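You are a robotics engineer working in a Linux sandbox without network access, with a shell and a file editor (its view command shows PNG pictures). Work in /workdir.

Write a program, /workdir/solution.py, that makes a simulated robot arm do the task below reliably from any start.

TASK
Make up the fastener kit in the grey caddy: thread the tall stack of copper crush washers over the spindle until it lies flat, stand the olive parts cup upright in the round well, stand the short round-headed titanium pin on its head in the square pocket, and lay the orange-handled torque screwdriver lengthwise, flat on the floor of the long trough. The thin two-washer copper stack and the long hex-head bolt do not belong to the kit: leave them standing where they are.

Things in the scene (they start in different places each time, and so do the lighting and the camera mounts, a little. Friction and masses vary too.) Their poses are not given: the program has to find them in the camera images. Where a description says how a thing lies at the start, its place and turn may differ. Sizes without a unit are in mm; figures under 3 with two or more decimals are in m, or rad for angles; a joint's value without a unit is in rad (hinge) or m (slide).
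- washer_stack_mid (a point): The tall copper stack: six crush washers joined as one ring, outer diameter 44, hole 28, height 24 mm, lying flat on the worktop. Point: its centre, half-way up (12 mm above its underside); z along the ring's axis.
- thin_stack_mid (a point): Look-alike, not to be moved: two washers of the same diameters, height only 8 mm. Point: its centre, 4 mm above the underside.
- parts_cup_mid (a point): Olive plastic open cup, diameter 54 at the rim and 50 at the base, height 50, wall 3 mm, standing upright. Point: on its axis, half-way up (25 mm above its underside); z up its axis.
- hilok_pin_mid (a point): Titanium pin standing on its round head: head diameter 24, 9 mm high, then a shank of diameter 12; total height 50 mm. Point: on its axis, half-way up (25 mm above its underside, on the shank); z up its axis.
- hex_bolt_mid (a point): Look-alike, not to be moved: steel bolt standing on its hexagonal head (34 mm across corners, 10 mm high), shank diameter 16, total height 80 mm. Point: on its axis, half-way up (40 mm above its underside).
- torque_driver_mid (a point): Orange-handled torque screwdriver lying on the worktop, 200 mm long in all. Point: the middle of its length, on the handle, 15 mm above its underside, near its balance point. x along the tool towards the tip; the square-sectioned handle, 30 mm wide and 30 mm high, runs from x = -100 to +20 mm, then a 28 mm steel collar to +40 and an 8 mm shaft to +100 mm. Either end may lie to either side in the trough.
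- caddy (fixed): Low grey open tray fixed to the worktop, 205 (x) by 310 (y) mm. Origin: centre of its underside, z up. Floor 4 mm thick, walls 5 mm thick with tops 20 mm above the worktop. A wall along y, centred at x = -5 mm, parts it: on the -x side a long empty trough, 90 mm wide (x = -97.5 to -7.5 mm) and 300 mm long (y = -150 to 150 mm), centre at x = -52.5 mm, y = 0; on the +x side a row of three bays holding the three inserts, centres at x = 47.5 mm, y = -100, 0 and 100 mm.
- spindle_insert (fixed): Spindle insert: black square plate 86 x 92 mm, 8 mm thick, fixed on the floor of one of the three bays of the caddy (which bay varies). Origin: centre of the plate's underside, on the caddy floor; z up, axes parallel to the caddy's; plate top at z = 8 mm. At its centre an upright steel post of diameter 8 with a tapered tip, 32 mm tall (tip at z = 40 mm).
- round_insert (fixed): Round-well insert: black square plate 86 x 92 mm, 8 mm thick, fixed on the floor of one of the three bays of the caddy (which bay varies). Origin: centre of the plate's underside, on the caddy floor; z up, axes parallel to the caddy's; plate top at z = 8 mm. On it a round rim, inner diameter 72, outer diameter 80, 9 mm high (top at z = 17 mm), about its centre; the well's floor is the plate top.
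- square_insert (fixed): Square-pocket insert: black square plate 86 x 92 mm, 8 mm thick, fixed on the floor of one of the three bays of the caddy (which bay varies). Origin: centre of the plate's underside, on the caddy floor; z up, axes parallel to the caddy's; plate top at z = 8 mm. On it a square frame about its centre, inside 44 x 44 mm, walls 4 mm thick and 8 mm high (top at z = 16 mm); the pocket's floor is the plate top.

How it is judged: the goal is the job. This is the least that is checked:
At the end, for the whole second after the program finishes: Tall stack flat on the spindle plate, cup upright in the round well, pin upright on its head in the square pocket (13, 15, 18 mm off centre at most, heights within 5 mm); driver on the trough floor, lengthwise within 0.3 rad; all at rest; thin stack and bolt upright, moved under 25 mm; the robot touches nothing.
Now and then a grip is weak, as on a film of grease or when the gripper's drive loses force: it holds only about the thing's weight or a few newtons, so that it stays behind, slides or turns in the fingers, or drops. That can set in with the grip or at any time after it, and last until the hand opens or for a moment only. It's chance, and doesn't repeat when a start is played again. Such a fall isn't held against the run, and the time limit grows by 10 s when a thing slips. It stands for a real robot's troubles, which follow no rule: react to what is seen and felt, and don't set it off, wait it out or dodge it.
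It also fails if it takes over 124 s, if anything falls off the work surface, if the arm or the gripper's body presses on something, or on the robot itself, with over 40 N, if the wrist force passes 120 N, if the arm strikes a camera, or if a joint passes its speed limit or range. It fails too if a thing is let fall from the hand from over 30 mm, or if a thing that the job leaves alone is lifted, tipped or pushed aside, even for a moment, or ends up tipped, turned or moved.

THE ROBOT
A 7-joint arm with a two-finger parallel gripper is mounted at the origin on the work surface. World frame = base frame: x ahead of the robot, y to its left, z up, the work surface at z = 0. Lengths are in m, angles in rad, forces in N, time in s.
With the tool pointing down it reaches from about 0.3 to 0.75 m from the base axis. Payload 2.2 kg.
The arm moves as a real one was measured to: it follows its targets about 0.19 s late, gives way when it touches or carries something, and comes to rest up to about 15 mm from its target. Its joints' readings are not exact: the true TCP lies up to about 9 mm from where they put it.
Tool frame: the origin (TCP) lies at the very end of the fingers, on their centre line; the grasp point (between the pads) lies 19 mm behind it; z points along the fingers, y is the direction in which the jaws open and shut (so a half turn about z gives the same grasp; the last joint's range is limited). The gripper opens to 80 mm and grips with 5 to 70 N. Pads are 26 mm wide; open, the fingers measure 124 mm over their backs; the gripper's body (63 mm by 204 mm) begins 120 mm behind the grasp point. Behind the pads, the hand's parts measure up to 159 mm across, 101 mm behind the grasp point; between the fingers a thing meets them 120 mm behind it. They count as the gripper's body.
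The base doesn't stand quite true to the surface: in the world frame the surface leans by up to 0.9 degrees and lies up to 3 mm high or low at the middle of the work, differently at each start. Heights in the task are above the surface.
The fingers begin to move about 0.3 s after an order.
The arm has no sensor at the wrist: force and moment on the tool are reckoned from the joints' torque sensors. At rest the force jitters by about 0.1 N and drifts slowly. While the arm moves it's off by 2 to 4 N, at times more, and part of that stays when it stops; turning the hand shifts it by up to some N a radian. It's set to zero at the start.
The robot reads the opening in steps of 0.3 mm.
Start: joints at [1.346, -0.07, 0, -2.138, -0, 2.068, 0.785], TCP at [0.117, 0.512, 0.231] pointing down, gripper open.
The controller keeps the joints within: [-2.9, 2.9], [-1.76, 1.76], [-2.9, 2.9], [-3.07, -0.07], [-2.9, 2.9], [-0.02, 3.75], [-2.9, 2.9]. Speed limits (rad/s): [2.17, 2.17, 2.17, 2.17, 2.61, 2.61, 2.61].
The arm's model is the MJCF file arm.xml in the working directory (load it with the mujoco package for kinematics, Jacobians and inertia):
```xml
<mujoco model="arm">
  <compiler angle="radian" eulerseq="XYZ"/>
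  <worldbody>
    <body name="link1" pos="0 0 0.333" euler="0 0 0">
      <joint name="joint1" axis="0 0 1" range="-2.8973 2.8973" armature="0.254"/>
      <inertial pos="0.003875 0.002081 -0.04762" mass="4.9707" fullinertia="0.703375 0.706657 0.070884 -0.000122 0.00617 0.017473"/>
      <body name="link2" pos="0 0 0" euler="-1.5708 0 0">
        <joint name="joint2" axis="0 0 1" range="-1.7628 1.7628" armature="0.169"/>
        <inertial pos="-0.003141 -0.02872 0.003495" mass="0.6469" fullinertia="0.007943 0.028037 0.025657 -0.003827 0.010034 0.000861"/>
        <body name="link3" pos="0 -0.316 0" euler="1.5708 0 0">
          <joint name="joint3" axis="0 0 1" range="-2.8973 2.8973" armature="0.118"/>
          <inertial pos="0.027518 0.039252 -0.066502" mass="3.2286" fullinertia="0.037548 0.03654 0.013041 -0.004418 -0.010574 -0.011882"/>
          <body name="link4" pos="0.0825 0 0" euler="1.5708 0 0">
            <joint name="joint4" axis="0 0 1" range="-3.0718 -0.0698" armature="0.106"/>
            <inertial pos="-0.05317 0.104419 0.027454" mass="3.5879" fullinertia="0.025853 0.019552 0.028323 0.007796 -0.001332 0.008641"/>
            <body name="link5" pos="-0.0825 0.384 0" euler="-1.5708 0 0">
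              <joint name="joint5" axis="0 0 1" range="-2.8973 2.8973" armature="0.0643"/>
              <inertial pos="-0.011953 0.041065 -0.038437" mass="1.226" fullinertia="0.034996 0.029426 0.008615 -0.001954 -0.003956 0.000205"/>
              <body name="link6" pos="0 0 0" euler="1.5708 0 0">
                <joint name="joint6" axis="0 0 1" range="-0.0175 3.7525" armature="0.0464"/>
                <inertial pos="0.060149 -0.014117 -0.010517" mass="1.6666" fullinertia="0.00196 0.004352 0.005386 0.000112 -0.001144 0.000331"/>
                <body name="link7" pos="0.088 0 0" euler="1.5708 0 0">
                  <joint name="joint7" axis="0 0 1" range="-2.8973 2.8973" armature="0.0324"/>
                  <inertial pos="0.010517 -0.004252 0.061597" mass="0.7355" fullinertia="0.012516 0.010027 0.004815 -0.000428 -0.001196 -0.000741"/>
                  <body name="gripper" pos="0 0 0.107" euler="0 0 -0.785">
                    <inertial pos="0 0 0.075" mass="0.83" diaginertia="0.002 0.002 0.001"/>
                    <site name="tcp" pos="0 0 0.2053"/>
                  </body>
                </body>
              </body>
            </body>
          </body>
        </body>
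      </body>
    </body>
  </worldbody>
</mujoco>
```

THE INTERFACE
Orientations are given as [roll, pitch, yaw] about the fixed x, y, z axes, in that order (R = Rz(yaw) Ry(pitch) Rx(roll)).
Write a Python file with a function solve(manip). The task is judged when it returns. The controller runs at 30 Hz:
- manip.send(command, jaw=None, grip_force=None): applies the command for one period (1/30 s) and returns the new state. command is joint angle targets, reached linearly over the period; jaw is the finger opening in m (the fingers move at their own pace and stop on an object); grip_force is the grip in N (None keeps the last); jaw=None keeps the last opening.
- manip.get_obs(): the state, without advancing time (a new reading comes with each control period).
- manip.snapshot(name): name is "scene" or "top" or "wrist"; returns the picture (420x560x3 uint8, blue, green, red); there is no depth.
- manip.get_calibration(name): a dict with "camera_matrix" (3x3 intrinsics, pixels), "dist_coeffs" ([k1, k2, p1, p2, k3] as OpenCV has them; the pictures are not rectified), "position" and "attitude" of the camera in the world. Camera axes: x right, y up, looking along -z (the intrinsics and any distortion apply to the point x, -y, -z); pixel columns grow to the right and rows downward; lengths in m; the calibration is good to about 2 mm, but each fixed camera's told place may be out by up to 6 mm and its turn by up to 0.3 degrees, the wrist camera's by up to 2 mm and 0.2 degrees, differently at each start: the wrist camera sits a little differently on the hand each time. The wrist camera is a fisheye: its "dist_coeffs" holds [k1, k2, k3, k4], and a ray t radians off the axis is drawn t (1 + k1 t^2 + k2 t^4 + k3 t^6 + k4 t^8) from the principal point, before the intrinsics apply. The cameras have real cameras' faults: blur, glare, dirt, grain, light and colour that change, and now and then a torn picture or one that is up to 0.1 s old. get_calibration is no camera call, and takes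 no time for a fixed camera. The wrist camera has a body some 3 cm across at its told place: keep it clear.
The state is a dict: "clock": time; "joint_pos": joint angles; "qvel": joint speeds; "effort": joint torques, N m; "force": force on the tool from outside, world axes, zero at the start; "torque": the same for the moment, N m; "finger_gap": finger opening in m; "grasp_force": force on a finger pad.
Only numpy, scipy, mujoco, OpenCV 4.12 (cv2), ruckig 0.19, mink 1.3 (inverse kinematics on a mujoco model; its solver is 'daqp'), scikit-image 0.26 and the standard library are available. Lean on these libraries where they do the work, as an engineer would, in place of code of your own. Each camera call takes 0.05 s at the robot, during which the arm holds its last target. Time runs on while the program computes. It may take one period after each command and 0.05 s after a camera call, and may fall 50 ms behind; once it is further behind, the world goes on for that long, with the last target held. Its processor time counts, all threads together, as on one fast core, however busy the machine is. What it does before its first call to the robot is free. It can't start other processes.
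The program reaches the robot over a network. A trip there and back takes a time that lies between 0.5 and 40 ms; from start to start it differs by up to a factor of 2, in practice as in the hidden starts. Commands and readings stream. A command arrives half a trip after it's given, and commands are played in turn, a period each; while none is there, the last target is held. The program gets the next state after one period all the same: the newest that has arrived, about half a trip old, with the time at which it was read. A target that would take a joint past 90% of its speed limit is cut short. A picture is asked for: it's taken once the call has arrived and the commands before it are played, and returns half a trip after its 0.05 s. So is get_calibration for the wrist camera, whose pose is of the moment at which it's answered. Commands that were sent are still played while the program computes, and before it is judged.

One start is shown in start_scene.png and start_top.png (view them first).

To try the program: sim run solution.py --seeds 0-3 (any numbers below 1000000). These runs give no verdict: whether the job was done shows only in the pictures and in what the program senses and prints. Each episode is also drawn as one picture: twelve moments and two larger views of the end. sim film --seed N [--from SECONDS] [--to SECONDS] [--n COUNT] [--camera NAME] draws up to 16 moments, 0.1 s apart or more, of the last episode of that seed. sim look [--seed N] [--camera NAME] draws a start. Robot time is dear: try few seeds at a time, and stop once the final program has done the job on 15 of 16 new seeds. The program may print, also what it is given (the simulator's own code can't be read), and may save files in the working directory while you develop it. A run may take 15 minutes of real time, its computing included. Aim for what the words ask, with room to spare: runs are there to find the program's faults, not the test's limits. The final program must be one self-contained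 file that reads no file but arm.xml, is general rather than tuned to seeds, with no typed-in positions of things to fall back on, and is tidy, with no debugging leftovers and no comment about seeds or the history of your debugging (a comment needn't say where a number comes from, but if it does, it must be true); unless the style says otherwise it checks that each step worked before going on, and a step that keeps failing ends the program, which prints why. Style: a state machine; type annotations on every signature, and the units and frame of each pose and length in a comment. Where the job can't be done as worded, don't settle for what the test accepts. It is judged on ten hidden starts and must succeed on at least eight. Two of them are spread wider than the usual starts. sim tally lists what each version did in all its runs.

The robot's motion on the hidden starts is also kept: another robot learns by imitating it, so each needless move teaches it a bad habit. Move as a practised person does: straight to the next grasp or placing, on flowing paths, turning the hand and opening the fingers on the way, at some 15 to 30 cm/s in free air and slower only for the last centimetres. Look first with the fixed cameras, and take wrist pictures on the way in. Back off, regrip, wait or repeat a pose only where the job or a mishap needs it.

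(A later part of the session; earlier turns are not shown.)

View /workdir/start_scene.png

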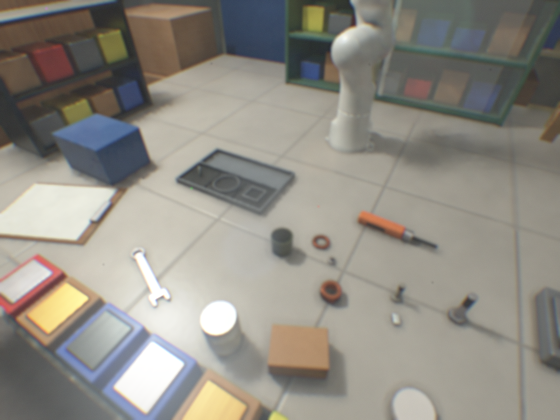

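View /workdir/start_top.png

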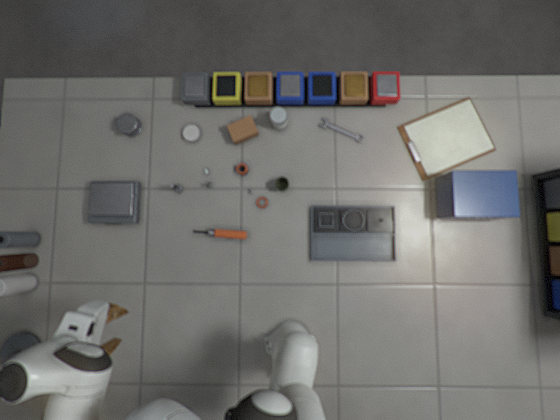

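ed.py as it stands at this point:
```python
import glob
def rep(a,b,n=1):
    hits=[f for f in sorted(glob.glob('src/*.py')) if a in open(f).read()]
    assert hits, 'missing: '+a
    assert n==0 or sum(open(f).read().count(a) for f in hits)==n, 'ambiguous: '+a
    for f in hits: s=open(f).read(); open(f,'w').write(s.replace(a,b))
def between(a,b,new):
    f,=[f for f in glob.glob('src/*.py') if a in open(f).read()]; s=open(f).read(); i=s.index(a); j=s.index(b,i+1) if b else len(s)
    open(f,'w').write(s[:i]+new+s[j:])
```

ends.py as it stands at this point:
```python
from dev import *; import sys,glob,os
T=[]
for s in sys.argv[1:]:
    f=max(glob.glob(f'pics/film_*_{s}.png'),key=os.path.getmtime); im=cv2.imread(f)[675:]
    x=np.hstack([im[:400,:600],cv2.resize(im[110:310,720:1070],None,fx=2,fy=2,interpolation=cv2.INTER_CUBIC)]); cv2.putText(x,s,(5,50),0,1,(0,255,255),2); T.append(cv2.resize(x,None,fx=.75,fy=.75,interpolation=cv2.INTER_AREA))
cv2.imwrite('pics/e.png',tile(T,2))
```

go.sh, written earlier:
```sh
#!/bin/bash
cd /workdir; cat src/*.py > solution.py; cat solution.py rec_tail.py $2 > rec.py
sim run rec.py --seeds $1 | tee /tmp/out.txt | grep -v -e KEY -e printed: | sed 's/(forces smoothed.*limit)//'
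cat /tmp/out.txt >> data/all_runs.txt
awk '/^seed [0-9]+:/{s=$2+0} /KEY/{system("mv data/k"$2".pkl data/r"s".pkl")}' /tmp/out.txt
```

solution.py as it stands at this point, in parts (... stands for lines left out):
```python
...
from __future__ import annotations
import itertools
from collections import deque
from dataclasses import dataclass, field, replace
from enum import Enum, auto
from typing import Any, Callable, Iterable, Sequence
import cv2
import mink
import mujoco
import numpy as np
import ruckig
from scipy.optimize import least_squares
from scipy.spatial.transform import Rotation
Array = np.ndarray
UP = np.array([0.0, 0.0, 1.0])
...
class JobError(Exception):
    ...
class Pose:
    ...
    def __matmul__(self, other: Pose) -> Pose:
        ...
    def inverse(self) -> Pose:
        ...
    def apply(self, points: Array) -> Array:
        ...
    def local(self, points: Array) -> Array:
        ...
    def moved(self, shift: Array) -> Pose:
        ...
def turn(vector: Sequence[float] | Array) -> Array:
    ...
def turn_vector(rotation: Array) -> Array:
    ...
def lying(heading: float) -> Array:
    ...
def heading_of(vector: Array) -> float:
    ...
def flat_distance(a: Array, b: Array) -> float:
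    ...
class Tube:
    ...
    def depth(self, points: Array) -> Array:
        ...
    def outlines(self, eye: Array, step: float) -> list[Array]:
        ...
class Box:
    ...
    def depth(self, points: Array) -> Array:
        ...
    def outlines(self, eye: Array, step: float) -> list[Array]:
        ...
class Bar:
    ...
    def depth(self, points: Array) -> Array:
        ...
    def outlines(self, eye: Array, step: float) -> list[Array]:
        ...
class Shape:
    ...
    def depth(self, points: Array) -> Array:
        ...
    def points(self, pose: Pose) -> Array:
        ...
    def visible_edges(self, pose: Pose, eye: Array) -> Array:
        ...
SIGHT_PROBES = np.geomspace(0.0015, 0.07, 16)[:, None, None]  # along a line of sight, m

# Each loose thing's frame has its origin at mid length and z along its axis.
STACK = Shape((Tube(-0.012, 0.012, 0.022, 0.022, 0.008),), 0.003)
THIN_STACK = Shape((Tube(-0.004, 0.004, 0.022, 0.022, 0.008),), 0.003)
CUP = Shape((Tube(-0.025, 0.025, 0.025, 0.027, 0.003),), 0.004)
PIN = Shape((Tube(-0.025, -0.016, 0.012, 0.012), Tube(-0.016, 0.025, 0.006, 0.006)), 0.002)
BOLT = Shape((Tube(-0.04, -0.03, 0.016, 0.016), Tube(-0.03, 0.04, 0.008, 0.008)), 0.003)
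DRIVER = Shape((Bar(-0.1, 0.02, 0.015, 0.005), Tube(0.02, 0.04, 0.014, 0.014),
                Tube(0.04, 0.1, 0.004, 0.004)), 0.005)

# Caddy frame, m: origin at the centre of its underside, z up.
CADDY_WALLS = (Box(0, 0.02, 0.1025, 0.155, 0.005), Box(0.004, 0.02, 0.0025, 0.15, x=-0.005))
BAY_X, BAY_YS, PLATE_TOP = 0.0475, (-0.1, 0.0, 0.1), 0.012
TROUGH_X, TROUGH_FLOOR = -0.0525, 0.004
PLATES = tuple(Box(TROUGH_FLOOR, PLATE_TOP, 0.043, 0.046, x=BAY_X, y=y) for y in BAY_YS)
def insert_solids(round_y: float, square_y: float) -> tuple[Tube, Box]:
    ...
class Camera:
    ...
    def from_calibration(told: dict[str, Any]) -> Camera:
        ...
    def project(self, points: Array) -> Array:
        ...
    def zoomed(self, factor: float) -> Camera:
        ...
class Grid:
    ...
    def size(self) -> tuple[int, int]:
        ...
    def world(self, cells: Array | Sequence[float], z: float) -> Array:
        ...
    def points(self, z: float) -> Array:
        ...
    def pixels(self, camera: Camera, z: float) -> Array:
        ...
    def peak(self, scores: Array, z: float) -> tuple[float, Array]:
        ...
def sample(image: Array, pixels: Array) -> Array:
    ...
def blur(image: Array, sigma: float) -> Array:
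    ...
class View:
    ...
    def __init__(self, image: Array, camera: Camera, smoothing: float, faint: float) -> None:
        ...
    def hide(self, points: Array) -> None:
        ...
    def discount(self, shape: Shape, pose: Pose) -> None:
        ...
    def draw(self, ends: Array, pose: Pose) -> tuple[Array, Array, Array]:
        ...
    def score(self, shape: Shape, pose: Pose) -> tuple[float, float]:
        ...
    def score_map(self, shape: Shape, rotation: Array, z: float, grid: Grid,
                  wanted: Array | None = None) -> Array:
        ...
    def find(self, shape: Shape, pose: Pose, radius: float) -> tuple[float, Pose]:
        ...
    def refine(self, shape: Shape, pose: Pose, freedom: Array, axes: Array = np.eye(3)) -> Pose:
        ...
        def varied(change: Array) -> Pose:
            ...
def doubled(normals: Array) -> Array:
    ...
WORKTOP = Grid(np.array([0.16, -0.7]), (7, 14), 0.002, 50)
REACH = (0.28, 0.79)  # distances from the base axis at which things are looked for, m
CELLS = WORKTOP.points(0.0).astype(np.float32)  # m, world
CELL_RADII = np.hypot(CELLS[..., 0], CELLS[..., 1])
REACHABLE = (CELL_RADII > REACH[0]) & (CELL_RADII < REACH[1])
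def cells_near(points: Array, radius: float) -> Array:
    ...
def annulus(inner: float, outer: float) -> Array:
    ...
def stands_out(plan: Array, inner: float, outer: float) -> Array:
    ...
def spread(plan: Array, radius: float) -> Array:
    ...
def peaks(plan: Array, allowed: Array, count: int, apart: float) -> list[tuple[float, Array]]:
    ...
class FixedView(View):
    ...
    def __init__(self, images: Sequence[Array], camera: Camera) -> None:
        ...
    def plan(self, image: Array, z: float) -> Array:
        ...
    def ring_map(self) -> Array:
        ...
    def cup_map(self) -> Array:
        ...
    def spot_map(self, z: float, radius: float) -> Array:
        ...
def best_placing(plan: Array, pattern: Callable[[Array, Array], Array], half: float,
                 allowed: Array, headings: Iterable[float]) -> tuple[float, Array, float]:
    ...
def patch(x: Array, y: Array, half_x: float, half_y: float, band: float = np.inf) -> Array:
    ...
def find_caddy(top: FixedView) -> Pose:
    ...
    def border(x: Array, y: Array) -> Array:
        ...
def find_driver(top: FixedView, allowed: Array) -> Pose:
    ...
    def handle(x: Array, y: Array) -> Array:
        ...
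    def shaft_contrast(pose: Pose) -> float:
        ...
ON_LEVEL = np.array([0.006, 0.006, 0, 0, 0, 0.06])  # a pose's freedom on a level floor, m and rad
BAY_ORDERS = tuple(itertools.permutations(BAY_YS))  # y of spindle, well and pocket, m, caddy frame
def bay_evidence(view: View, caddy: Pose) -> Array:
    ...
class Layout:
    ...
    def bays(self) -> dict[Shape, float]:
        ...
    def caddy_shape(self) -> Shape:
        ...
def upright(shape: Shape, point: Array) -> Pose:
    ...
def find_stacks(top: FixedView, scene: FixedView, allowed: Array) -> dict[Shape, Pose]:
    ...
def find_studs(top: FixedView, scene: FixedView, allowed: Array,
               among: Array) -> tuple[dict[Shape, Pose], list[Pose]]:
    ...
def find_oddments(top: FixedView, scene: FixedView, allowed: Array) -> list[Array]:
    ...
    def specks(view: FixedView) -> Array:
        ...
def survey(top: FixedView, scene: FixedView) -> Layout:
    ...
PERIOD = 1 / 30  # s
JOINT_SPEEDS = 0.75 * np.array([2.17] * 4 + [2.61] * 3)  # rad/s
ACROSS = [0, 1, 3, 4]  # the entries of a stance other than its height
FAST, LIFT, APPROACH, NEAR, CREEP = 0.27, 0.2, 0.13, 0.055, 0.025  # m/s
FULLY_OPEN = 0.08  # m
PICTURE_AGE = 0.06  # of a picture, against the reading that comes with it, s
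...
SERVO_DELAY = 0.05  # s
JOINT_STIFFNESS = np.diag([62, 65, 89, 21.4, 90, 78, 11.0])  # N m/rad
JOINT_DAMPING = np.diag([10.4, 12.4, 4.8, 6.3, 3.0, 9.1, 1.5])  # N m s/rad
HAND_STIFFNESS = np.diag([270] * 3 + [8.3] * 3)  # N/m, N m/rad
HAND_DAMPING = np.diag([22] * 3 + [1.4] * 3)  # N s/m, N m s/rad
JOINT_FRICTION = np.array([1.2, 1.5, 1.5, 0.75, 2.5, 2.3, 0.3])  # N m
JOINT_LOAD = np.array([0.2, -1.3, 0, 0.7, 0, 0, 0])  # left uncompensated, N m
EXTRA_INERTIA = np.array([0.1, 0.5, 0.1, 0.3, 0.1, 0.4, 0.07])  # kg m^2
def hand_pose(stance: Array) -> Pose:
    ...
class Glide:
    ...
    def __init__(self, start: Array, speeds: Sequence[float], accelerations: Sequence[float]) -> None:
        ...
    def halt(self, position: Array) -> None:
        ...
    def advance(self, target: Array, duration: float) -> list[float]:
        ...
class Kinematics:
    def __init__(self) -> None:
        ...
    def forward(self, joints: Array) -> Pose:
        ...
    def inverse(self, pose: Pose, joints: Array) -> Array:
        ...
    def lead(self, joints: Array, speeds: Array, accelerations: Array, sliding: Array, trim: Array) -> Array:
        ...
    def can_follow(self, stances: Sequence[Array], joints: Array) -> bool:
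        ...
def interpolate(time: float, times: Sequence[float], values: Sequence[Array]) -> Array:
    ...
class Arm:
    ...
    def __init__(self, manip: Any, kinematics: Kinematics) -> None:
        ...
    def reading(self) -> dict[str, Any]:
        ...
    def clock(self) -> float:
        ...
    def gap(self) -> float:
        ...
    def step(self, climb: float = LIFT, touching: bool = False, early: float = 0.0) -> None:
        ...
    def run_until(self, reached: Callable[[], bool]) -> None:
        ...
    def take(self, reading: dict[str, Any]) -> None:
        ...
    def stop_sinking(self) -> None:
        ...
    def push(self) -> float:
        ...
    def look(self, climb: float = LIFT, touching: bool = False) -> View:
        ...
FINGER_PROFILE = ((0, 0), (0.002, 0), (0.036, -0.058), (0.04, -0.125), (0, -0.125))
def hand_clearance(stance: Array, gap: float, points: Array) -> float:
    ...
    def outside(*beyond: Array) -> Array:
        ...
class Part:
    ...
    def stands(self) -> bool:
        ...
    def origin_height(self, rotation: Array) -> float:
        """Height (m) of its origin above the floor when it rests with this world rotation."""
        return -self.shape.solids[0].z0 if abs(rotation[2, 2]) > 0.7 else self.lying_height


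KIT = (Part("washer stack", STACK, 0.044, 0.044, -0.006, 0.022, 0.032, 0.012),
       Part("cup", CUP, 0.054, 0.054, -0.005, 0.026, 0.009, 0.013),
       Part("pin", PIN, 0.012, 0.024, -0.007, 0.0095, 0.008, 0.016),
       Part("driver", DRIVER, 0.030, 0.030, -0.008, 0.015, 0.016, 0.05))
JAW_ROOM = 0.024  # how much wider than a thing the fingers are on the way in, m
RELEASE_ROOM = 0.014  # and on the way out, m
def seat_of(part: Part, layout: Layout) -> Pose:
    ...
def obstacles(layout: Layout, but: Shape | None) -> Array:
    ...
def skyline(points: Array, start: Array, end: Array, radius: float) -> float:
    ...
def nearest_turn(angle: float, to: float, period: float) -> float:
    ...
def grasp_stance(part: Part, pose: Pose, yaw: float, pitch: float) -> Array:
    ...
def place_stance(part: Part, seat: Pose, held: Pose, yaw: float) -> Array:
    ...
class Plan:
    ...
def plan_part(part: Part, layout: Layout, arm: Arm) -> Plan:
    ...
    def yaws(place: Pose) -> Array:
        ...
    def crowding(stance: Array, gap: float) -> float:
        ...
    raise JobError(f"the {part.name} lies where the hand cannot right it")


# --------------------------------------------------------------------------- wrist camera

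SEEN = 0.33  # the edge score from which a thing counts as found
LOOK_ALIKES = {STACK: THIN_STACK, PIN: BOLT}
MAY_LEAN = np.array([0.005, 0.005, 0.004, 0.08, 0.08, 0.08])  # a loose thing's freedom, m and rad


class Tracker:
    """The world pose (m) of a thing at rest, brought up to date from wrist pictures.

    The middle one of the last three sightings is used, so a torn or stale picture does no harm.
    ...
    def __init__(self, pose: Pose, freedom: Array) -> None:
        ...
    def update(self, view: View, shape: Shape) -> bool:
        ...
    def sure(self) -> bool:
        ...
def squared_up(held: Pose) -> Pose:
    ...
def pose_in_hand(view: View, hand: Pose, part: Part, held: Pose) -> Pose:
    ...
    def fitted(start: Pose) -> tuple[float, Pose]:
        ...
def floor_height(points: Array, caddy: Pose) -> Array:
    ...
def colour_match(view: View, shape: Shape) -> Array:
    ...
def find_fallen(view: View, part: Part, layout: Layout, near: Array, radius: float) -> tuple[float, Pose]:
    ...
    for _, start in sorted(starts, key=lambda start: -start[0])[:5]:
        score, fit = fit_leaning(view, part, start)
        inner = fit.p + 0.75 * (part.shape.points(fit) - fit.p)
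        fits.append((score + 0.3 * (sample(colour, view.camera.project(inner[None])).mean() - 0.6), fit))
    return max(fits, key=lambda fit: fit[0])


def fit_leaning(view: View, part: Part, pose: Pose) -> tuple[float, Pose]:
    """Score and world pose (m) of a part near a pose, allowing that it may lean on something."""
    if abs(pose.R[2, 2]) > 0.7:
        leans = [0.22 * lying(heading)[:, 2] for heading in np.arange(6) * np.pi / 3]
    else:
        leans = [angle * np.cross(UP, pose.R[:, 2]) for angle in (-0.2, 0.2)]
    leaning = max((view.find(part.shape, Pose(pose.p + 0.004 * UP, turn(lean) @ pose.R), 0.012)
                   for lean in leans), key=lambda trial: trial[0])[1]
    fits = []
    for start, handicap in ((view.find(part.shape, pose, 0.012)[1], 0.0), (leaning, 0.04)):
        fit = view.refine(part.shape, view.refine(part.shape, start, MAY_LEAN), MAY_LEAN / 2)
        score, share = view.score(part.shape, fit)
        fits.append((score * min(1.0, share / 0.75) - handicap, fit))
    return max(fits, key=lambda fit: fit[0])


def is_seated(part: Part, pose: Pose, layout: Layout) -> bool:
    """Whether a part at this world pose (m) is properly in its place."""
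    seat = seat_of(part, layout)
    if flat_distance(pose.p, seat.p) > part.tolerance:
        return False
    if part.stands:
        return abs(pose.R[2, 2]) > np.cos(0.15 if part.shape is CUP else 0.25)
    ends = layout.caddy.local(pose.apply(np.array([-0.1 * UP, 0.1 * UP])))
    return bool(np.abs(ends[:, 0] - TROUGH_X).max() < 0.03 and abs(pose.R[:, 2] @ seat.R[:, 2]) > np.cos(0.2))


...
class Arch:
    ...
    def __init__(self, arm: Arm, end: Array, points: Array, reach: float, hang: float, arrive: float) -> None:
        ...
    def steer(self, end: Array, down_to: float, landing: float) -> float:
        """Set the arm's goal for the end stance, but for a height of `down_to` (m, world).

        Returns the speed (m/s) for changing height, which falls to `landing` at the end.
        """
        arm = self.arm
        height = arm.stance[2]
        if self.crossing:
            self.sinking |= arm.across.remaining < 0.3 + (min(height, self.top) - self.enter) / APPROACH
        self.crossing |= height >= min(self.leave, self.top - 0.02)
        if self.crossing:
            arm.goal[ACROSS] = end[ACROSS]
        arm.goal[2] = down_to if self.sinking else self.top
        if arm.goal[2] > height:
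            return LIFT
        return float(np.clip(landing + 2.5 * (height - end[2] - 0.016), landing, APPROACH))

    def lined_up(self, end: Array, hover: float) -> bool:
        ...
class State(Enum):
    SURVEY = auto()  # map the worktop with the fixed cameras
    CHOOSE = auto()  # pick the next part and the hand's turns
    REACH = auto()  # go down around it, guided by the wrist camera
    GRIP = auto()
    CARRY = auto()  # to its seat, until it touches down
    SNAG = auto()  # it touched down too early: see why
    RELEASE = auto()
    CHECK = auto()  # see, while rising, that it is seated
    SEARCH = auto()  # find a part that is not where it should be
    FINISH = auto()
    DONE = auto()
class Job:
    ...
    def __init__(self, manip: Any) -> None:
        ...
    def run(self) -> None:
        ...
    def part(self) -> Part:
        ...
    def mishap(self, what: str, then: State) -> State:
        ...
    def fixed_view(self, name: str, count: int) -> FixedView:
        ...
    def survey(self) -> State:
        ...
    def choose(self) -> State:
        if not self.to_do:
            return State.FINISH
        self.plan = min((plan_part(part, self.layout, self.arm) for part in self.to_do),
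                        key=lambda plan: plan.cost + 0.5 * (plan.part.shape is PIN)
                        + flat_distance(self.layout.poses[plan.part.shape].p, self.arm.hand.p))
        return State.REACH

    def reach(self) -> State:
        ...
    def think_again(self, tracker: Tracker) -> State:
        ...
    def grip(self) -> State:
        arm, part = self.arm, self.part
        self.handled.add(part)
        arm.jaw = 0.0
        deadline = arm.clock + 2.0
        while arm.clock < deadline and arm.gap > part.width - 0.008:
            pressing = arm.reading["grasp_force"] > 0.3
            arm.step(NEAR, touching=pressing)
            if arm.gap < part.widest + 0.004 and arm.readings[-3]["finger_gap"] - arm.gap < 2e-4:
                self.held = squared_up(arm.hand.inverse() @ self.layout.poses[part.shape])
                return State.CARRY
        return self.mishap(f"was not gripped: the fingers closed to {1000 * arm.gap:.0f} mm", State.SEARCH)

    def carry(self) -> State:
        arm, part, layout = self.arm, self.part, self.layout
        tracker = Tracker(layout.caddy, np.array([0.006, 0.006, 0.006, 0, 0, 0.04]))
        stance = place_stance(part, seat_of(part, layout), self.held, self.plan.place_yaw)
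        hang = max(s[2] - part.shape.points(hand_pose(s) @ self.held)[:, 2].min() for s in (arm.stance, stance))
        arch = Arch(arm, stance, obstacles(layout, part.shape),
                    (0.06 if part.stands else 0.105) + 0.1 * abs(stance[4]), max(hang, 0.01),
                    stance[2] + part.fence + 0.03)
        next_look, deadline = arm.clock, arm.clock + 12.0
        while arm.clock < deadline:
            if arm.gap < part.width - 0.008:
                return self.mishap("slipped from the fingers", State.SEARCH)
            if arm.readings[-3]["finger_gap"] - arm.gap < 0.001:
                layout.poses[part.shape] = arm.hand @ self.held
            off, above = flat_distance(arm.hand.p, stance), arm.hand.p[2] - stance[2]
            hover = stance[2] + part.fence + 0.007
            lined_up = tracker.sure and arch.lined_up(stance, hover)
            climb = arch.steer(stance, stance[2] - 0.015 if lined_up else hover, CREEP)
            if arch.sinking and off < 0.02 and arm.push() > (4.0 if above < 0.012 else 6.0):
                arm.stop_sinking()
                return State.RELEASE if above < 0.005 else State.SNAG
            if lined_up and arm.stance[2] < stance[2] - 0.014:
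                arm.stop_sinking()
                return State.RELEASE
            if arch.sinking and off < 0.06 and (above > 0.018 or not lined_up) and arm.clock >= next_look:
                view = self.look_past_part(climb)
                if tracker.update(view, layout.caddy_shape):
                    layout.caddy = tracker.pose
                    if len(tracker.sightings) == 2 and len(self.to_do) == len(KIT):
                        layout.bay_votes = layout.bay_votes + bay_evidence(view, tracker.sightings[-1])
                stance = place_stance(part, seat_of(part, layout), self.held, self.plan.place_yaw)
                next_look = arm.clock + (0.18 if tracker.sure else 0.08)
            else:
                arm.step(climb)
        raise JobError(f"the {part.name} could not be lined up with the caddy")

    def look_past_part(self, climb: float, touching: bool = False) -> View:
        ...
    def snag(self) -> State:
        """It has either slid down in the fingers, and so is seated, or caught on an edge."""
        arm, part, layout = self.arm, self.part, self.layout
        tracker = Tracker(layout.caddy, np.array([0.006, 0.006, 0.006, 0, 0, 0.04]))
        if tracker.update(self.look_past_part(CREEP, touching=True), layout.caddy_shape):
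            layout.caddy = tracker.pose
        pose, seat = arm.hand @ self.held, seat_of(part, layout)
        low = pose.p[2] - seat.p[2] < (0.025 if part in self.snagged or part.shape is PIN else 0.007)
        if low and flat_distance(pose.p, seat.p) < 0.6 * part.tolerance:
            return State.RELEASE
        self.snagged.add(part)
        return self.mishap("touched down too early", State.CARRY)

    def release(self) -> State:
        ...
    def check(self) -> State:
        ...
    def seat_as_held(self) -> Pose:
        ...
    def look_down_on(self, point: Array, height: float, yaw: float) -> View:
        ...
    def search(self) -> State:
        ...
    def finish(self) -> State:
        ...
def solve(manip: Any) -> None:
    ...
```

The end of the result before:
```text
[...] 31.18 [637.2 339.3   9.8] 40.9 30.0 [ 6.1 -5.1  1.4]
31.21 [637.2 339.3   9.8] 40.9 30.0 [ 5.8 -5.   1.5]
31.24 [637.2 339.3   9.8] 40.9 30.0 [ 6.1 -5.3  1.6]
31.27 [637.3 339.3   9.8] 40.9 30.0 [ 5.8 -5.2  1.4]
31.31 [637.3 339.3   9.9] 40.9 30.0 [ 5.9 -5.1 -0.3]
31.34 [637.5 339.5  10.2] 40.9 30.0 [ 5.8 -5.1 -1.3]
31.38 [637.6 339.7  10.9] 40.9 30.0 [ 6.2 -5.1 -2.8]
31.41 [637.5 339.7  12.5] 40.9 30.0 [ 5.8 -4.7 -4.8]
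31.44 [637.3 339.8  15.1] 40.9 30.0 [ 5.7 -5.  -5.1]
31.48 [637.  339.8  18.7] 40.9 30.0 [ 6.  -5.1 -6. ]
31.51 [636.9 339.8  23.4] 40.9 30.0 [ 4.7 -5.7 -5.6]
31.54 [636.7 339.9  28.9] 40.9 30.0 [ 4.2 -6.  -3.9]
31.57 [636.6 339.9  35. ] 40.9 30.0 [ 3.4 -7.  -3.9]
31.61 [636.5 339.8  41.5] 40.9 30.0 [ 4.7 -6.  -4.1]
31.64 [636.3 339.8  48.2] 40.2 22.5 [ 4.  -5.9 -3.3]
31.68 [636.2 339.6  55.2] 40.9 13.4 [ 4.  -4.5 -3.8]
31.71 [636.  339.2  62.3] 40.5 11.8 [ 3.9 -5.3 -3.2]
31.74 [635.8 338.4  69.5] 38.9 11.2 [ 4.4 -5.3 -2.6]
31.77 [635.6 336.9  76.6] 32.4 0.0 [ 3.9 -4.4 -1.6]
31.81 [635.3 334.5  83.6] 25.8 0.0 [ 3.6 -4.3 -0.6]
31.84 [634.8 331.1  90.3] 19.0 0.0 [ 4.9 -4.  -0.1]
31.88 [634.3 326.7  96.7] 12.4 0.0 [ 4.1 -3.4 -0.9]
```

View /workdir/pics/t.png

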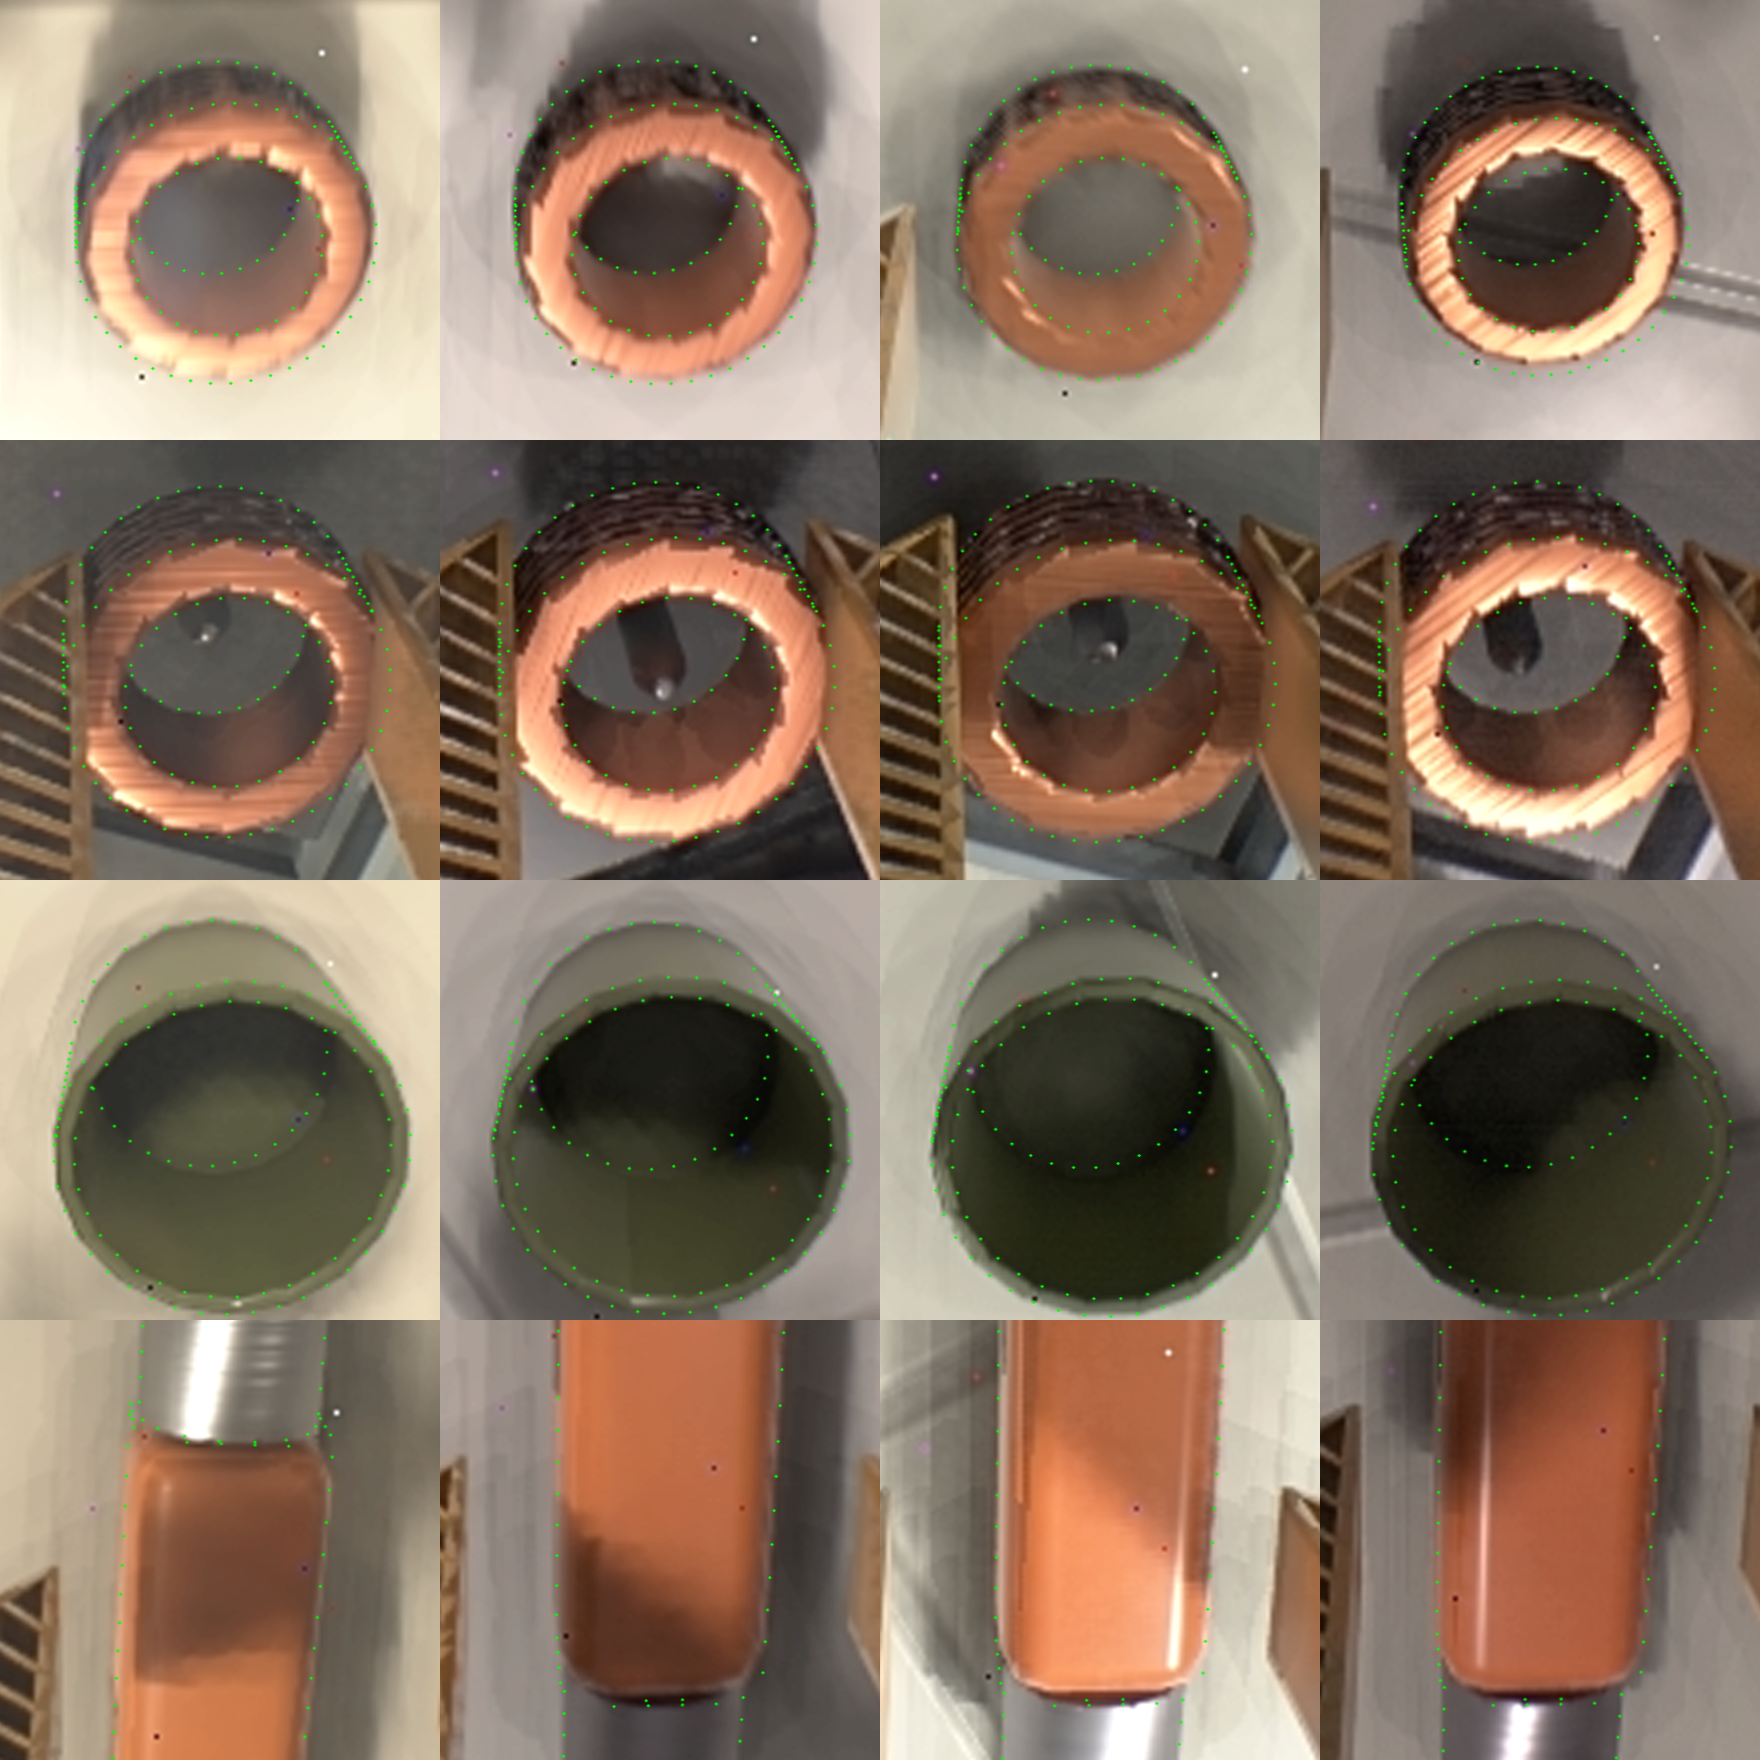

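```bash
cd /workdir; python - <<'E'
from ed import *
rep("Bar(-0.1, 0.02, 0.015, 0.005)","Bar(-0.0985, 0.019, 0.015, 0.006)")
rep("0.030, 0.030, -0.008,","0.030, 0.030, -0.005,")
rep("Tracker(layout.caddy, np.array([0.006, 0.006, 0.006, 0, 0, 0.04]))","Tracker(layout.caddy, CADDY_FREEDOM)",2)
rep("MAY_LEAN = np","CADDY_FREEDOM = np.array([0.006, 0.006, 0.006, 0.005, 0.005, 0.04])  # m and rad\nMAY_LEAN = np")
rep('''            arm.step(NEAR, touching=pressing)
            if arm.gap < part.widest + 0.004 and arm.readings[-3]["finger_gap"] - arm.gap < 2e-4:
''','''            arm.step(NEAR, touching=pressing)
            if arm.stance[2] > arm.goal[2] and arm.push() > 5.0:  # the fingertips are on the floor
                arm.stop_sinking()
                arm.goal[2] += 0.002
            stalled = arm.readings[-3]["finger_gap"] - arm.gap < 2e-4 or arm.reading["grasp_force"] > 25.0
            if stalled and arm.gap < part.widest + 0.004:
''')
rep('''            return LIFT
''','''            return LIFT
        if not self.sinking:
            return float(np.clip((height - self.top) / max(arm.across.remaining - 0.5, 0.1), CREEP, APPROACH))
''')
between("        self.plan = min((plan_part","        return State.REACH",'''        ranked = []
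        for part in self.to_do:
            plan = plan_part(part, self.layout, self.arm)
            detour = flat_distance(self.layout.poses[part.shape].p, self.arm.hand.p) * (not self.handled)
            ranked.append((plan.cost + 2 * detour + 0.5 * (part.shape is PIN), plan))
            self.arm.step()
        self.plan = min(ranked, key=lambda entry: entry[0])[1]
''')
between("def fit_leaning","def is_seated",'''def fit_leaning(view: View, part: Part, pose: Pose) -> tuple[float, Pose]:
    """Score and world pose (m) of a part near a pose, allowing that it may lean on something."""
    def fitted(start: Pose, handicap: float) -> tuple[float, Pose]:
        fit = view.refine(part.shape, view.refine(part.shape, start, MAY_LEAN), MAY_LEAN / 2)
        score, share = view.score(part.shape, fit)
        return score * min(1.0, share / 0.75) - handicap, fit

    level = fitted(view.find(part.shape, pose, 0.012)[1], 0.0)
    if level[0] > 0.48:
        return level
    if abs(pose.R[2, 2]) > 0.7:
        leans = [0.22 * lying(heading)[:, 2] for heading in np.arange(6) * np.pi / 3]
    else:
        leans = [angle * np.cross(UP, pose.R[:, 2]) for angle in (-0.3, -0.15, 0.15, 0.3)]
    leaning = max((view.find(part.shape, Pose(pose.p + 0.004 * UP, turn(lean) @ pose.R), 0.012)
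                   for lean in leans), key=lambda trial: trial[0])[1]
    return max(level, fitted(leaning, 0.04), key=lambda fit: fit[0])


''')
E
cat > fault.py <<'E'


_F={'done':set(),'t':None}
def _fault(j,jaw,f):
    key=int(abs(_LOG['cal']['top'][0]['position'][0]*1e7)); rng=np.random.default_rng(key)
    which=dict(zip(_WHICH,rng.uniform(.75,2.4,4)))
    n=j.plan.part.name.split()[-1] if hasattr(j,'plan') else ''
    if j._state=='carry' and n in which and (n not in _F['done'] or _F['t']==_LOG['ev'][-1][0]) and j.arm.clock-_LOG['ev'][-1][0]>which[n]-.3:
        _F['done'].add(n)
        if _F['t']!=_LOG['ev'][-1][0]: _F['t']=_LOG['ev'][-1][0]; _F['at']=j.arm.clock
        if j.arm.clock<_F['at']+.25: return j.part.width+.004,f
    return jaw,f
E
(cat fault.py; echo "_WHICH=['pin','driver']") > f1.py; (cat fault.py; echo "_WHICH=['cup','stack']") > f2.py; ./go.sh 6-7 f1.py; ./go.sh 8-9 f2.py; python ends.py 6 7 8 9
```

View /workdir/pics/e.png

```text
seed 6: ran (34.88 s, 2.29 s of it while the program computed)
  peaks : {'wrist_N': 4.23, 'joint_speed': 0.35}
    15.7 s: the pin slipped from the fingers
    Stopped: the pin could not be lined up with the caddy.
seed 7: ran (53.8 s, 7.42 s of it while the program computed)
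  peaks : {'wrist_N': 8.9, 'joint_speed': 0.51}
    17.0 s: the pin slipped from the fingers
    25.2 s: the driver slipped from the fingers
    Stopped: the pin could not be lined up with the caddy.
seed 6 drawn, picture: /workdir/pics/film_27_6.png
seed 7 drawn, picture: /workdir/pics/film_27_7.png
2 run
seed 8: ran (50.29 s, 3.34 s of it while the program computed)
  peaks : {'wrist_N': 13.22, 'joint_speed': 0.41}
    8.8 s: the cup touched down too early
    10.4 s: the cup touched down too early
    11.9 s: the cup touched down too early
    13.5 s: the cup touched down too early
    39.0 s: the washer stack slipped from the fingers
    The kit is complete.
seed 9: ran (23.8 s, 11.0 s of it while the program computed)
  peaks : {'wrist_N': 4.67, 'joint_speed': 0.44}
    8.0 s: the cup slipped from the fingers
    Stopped: the cup is nowhere to be seen.
seed 8 drawn, picture: /workdir/pics/film_29_8.png
seed 9 drawn, picture: /workdir/pics/film_29_9.png
2 run
```

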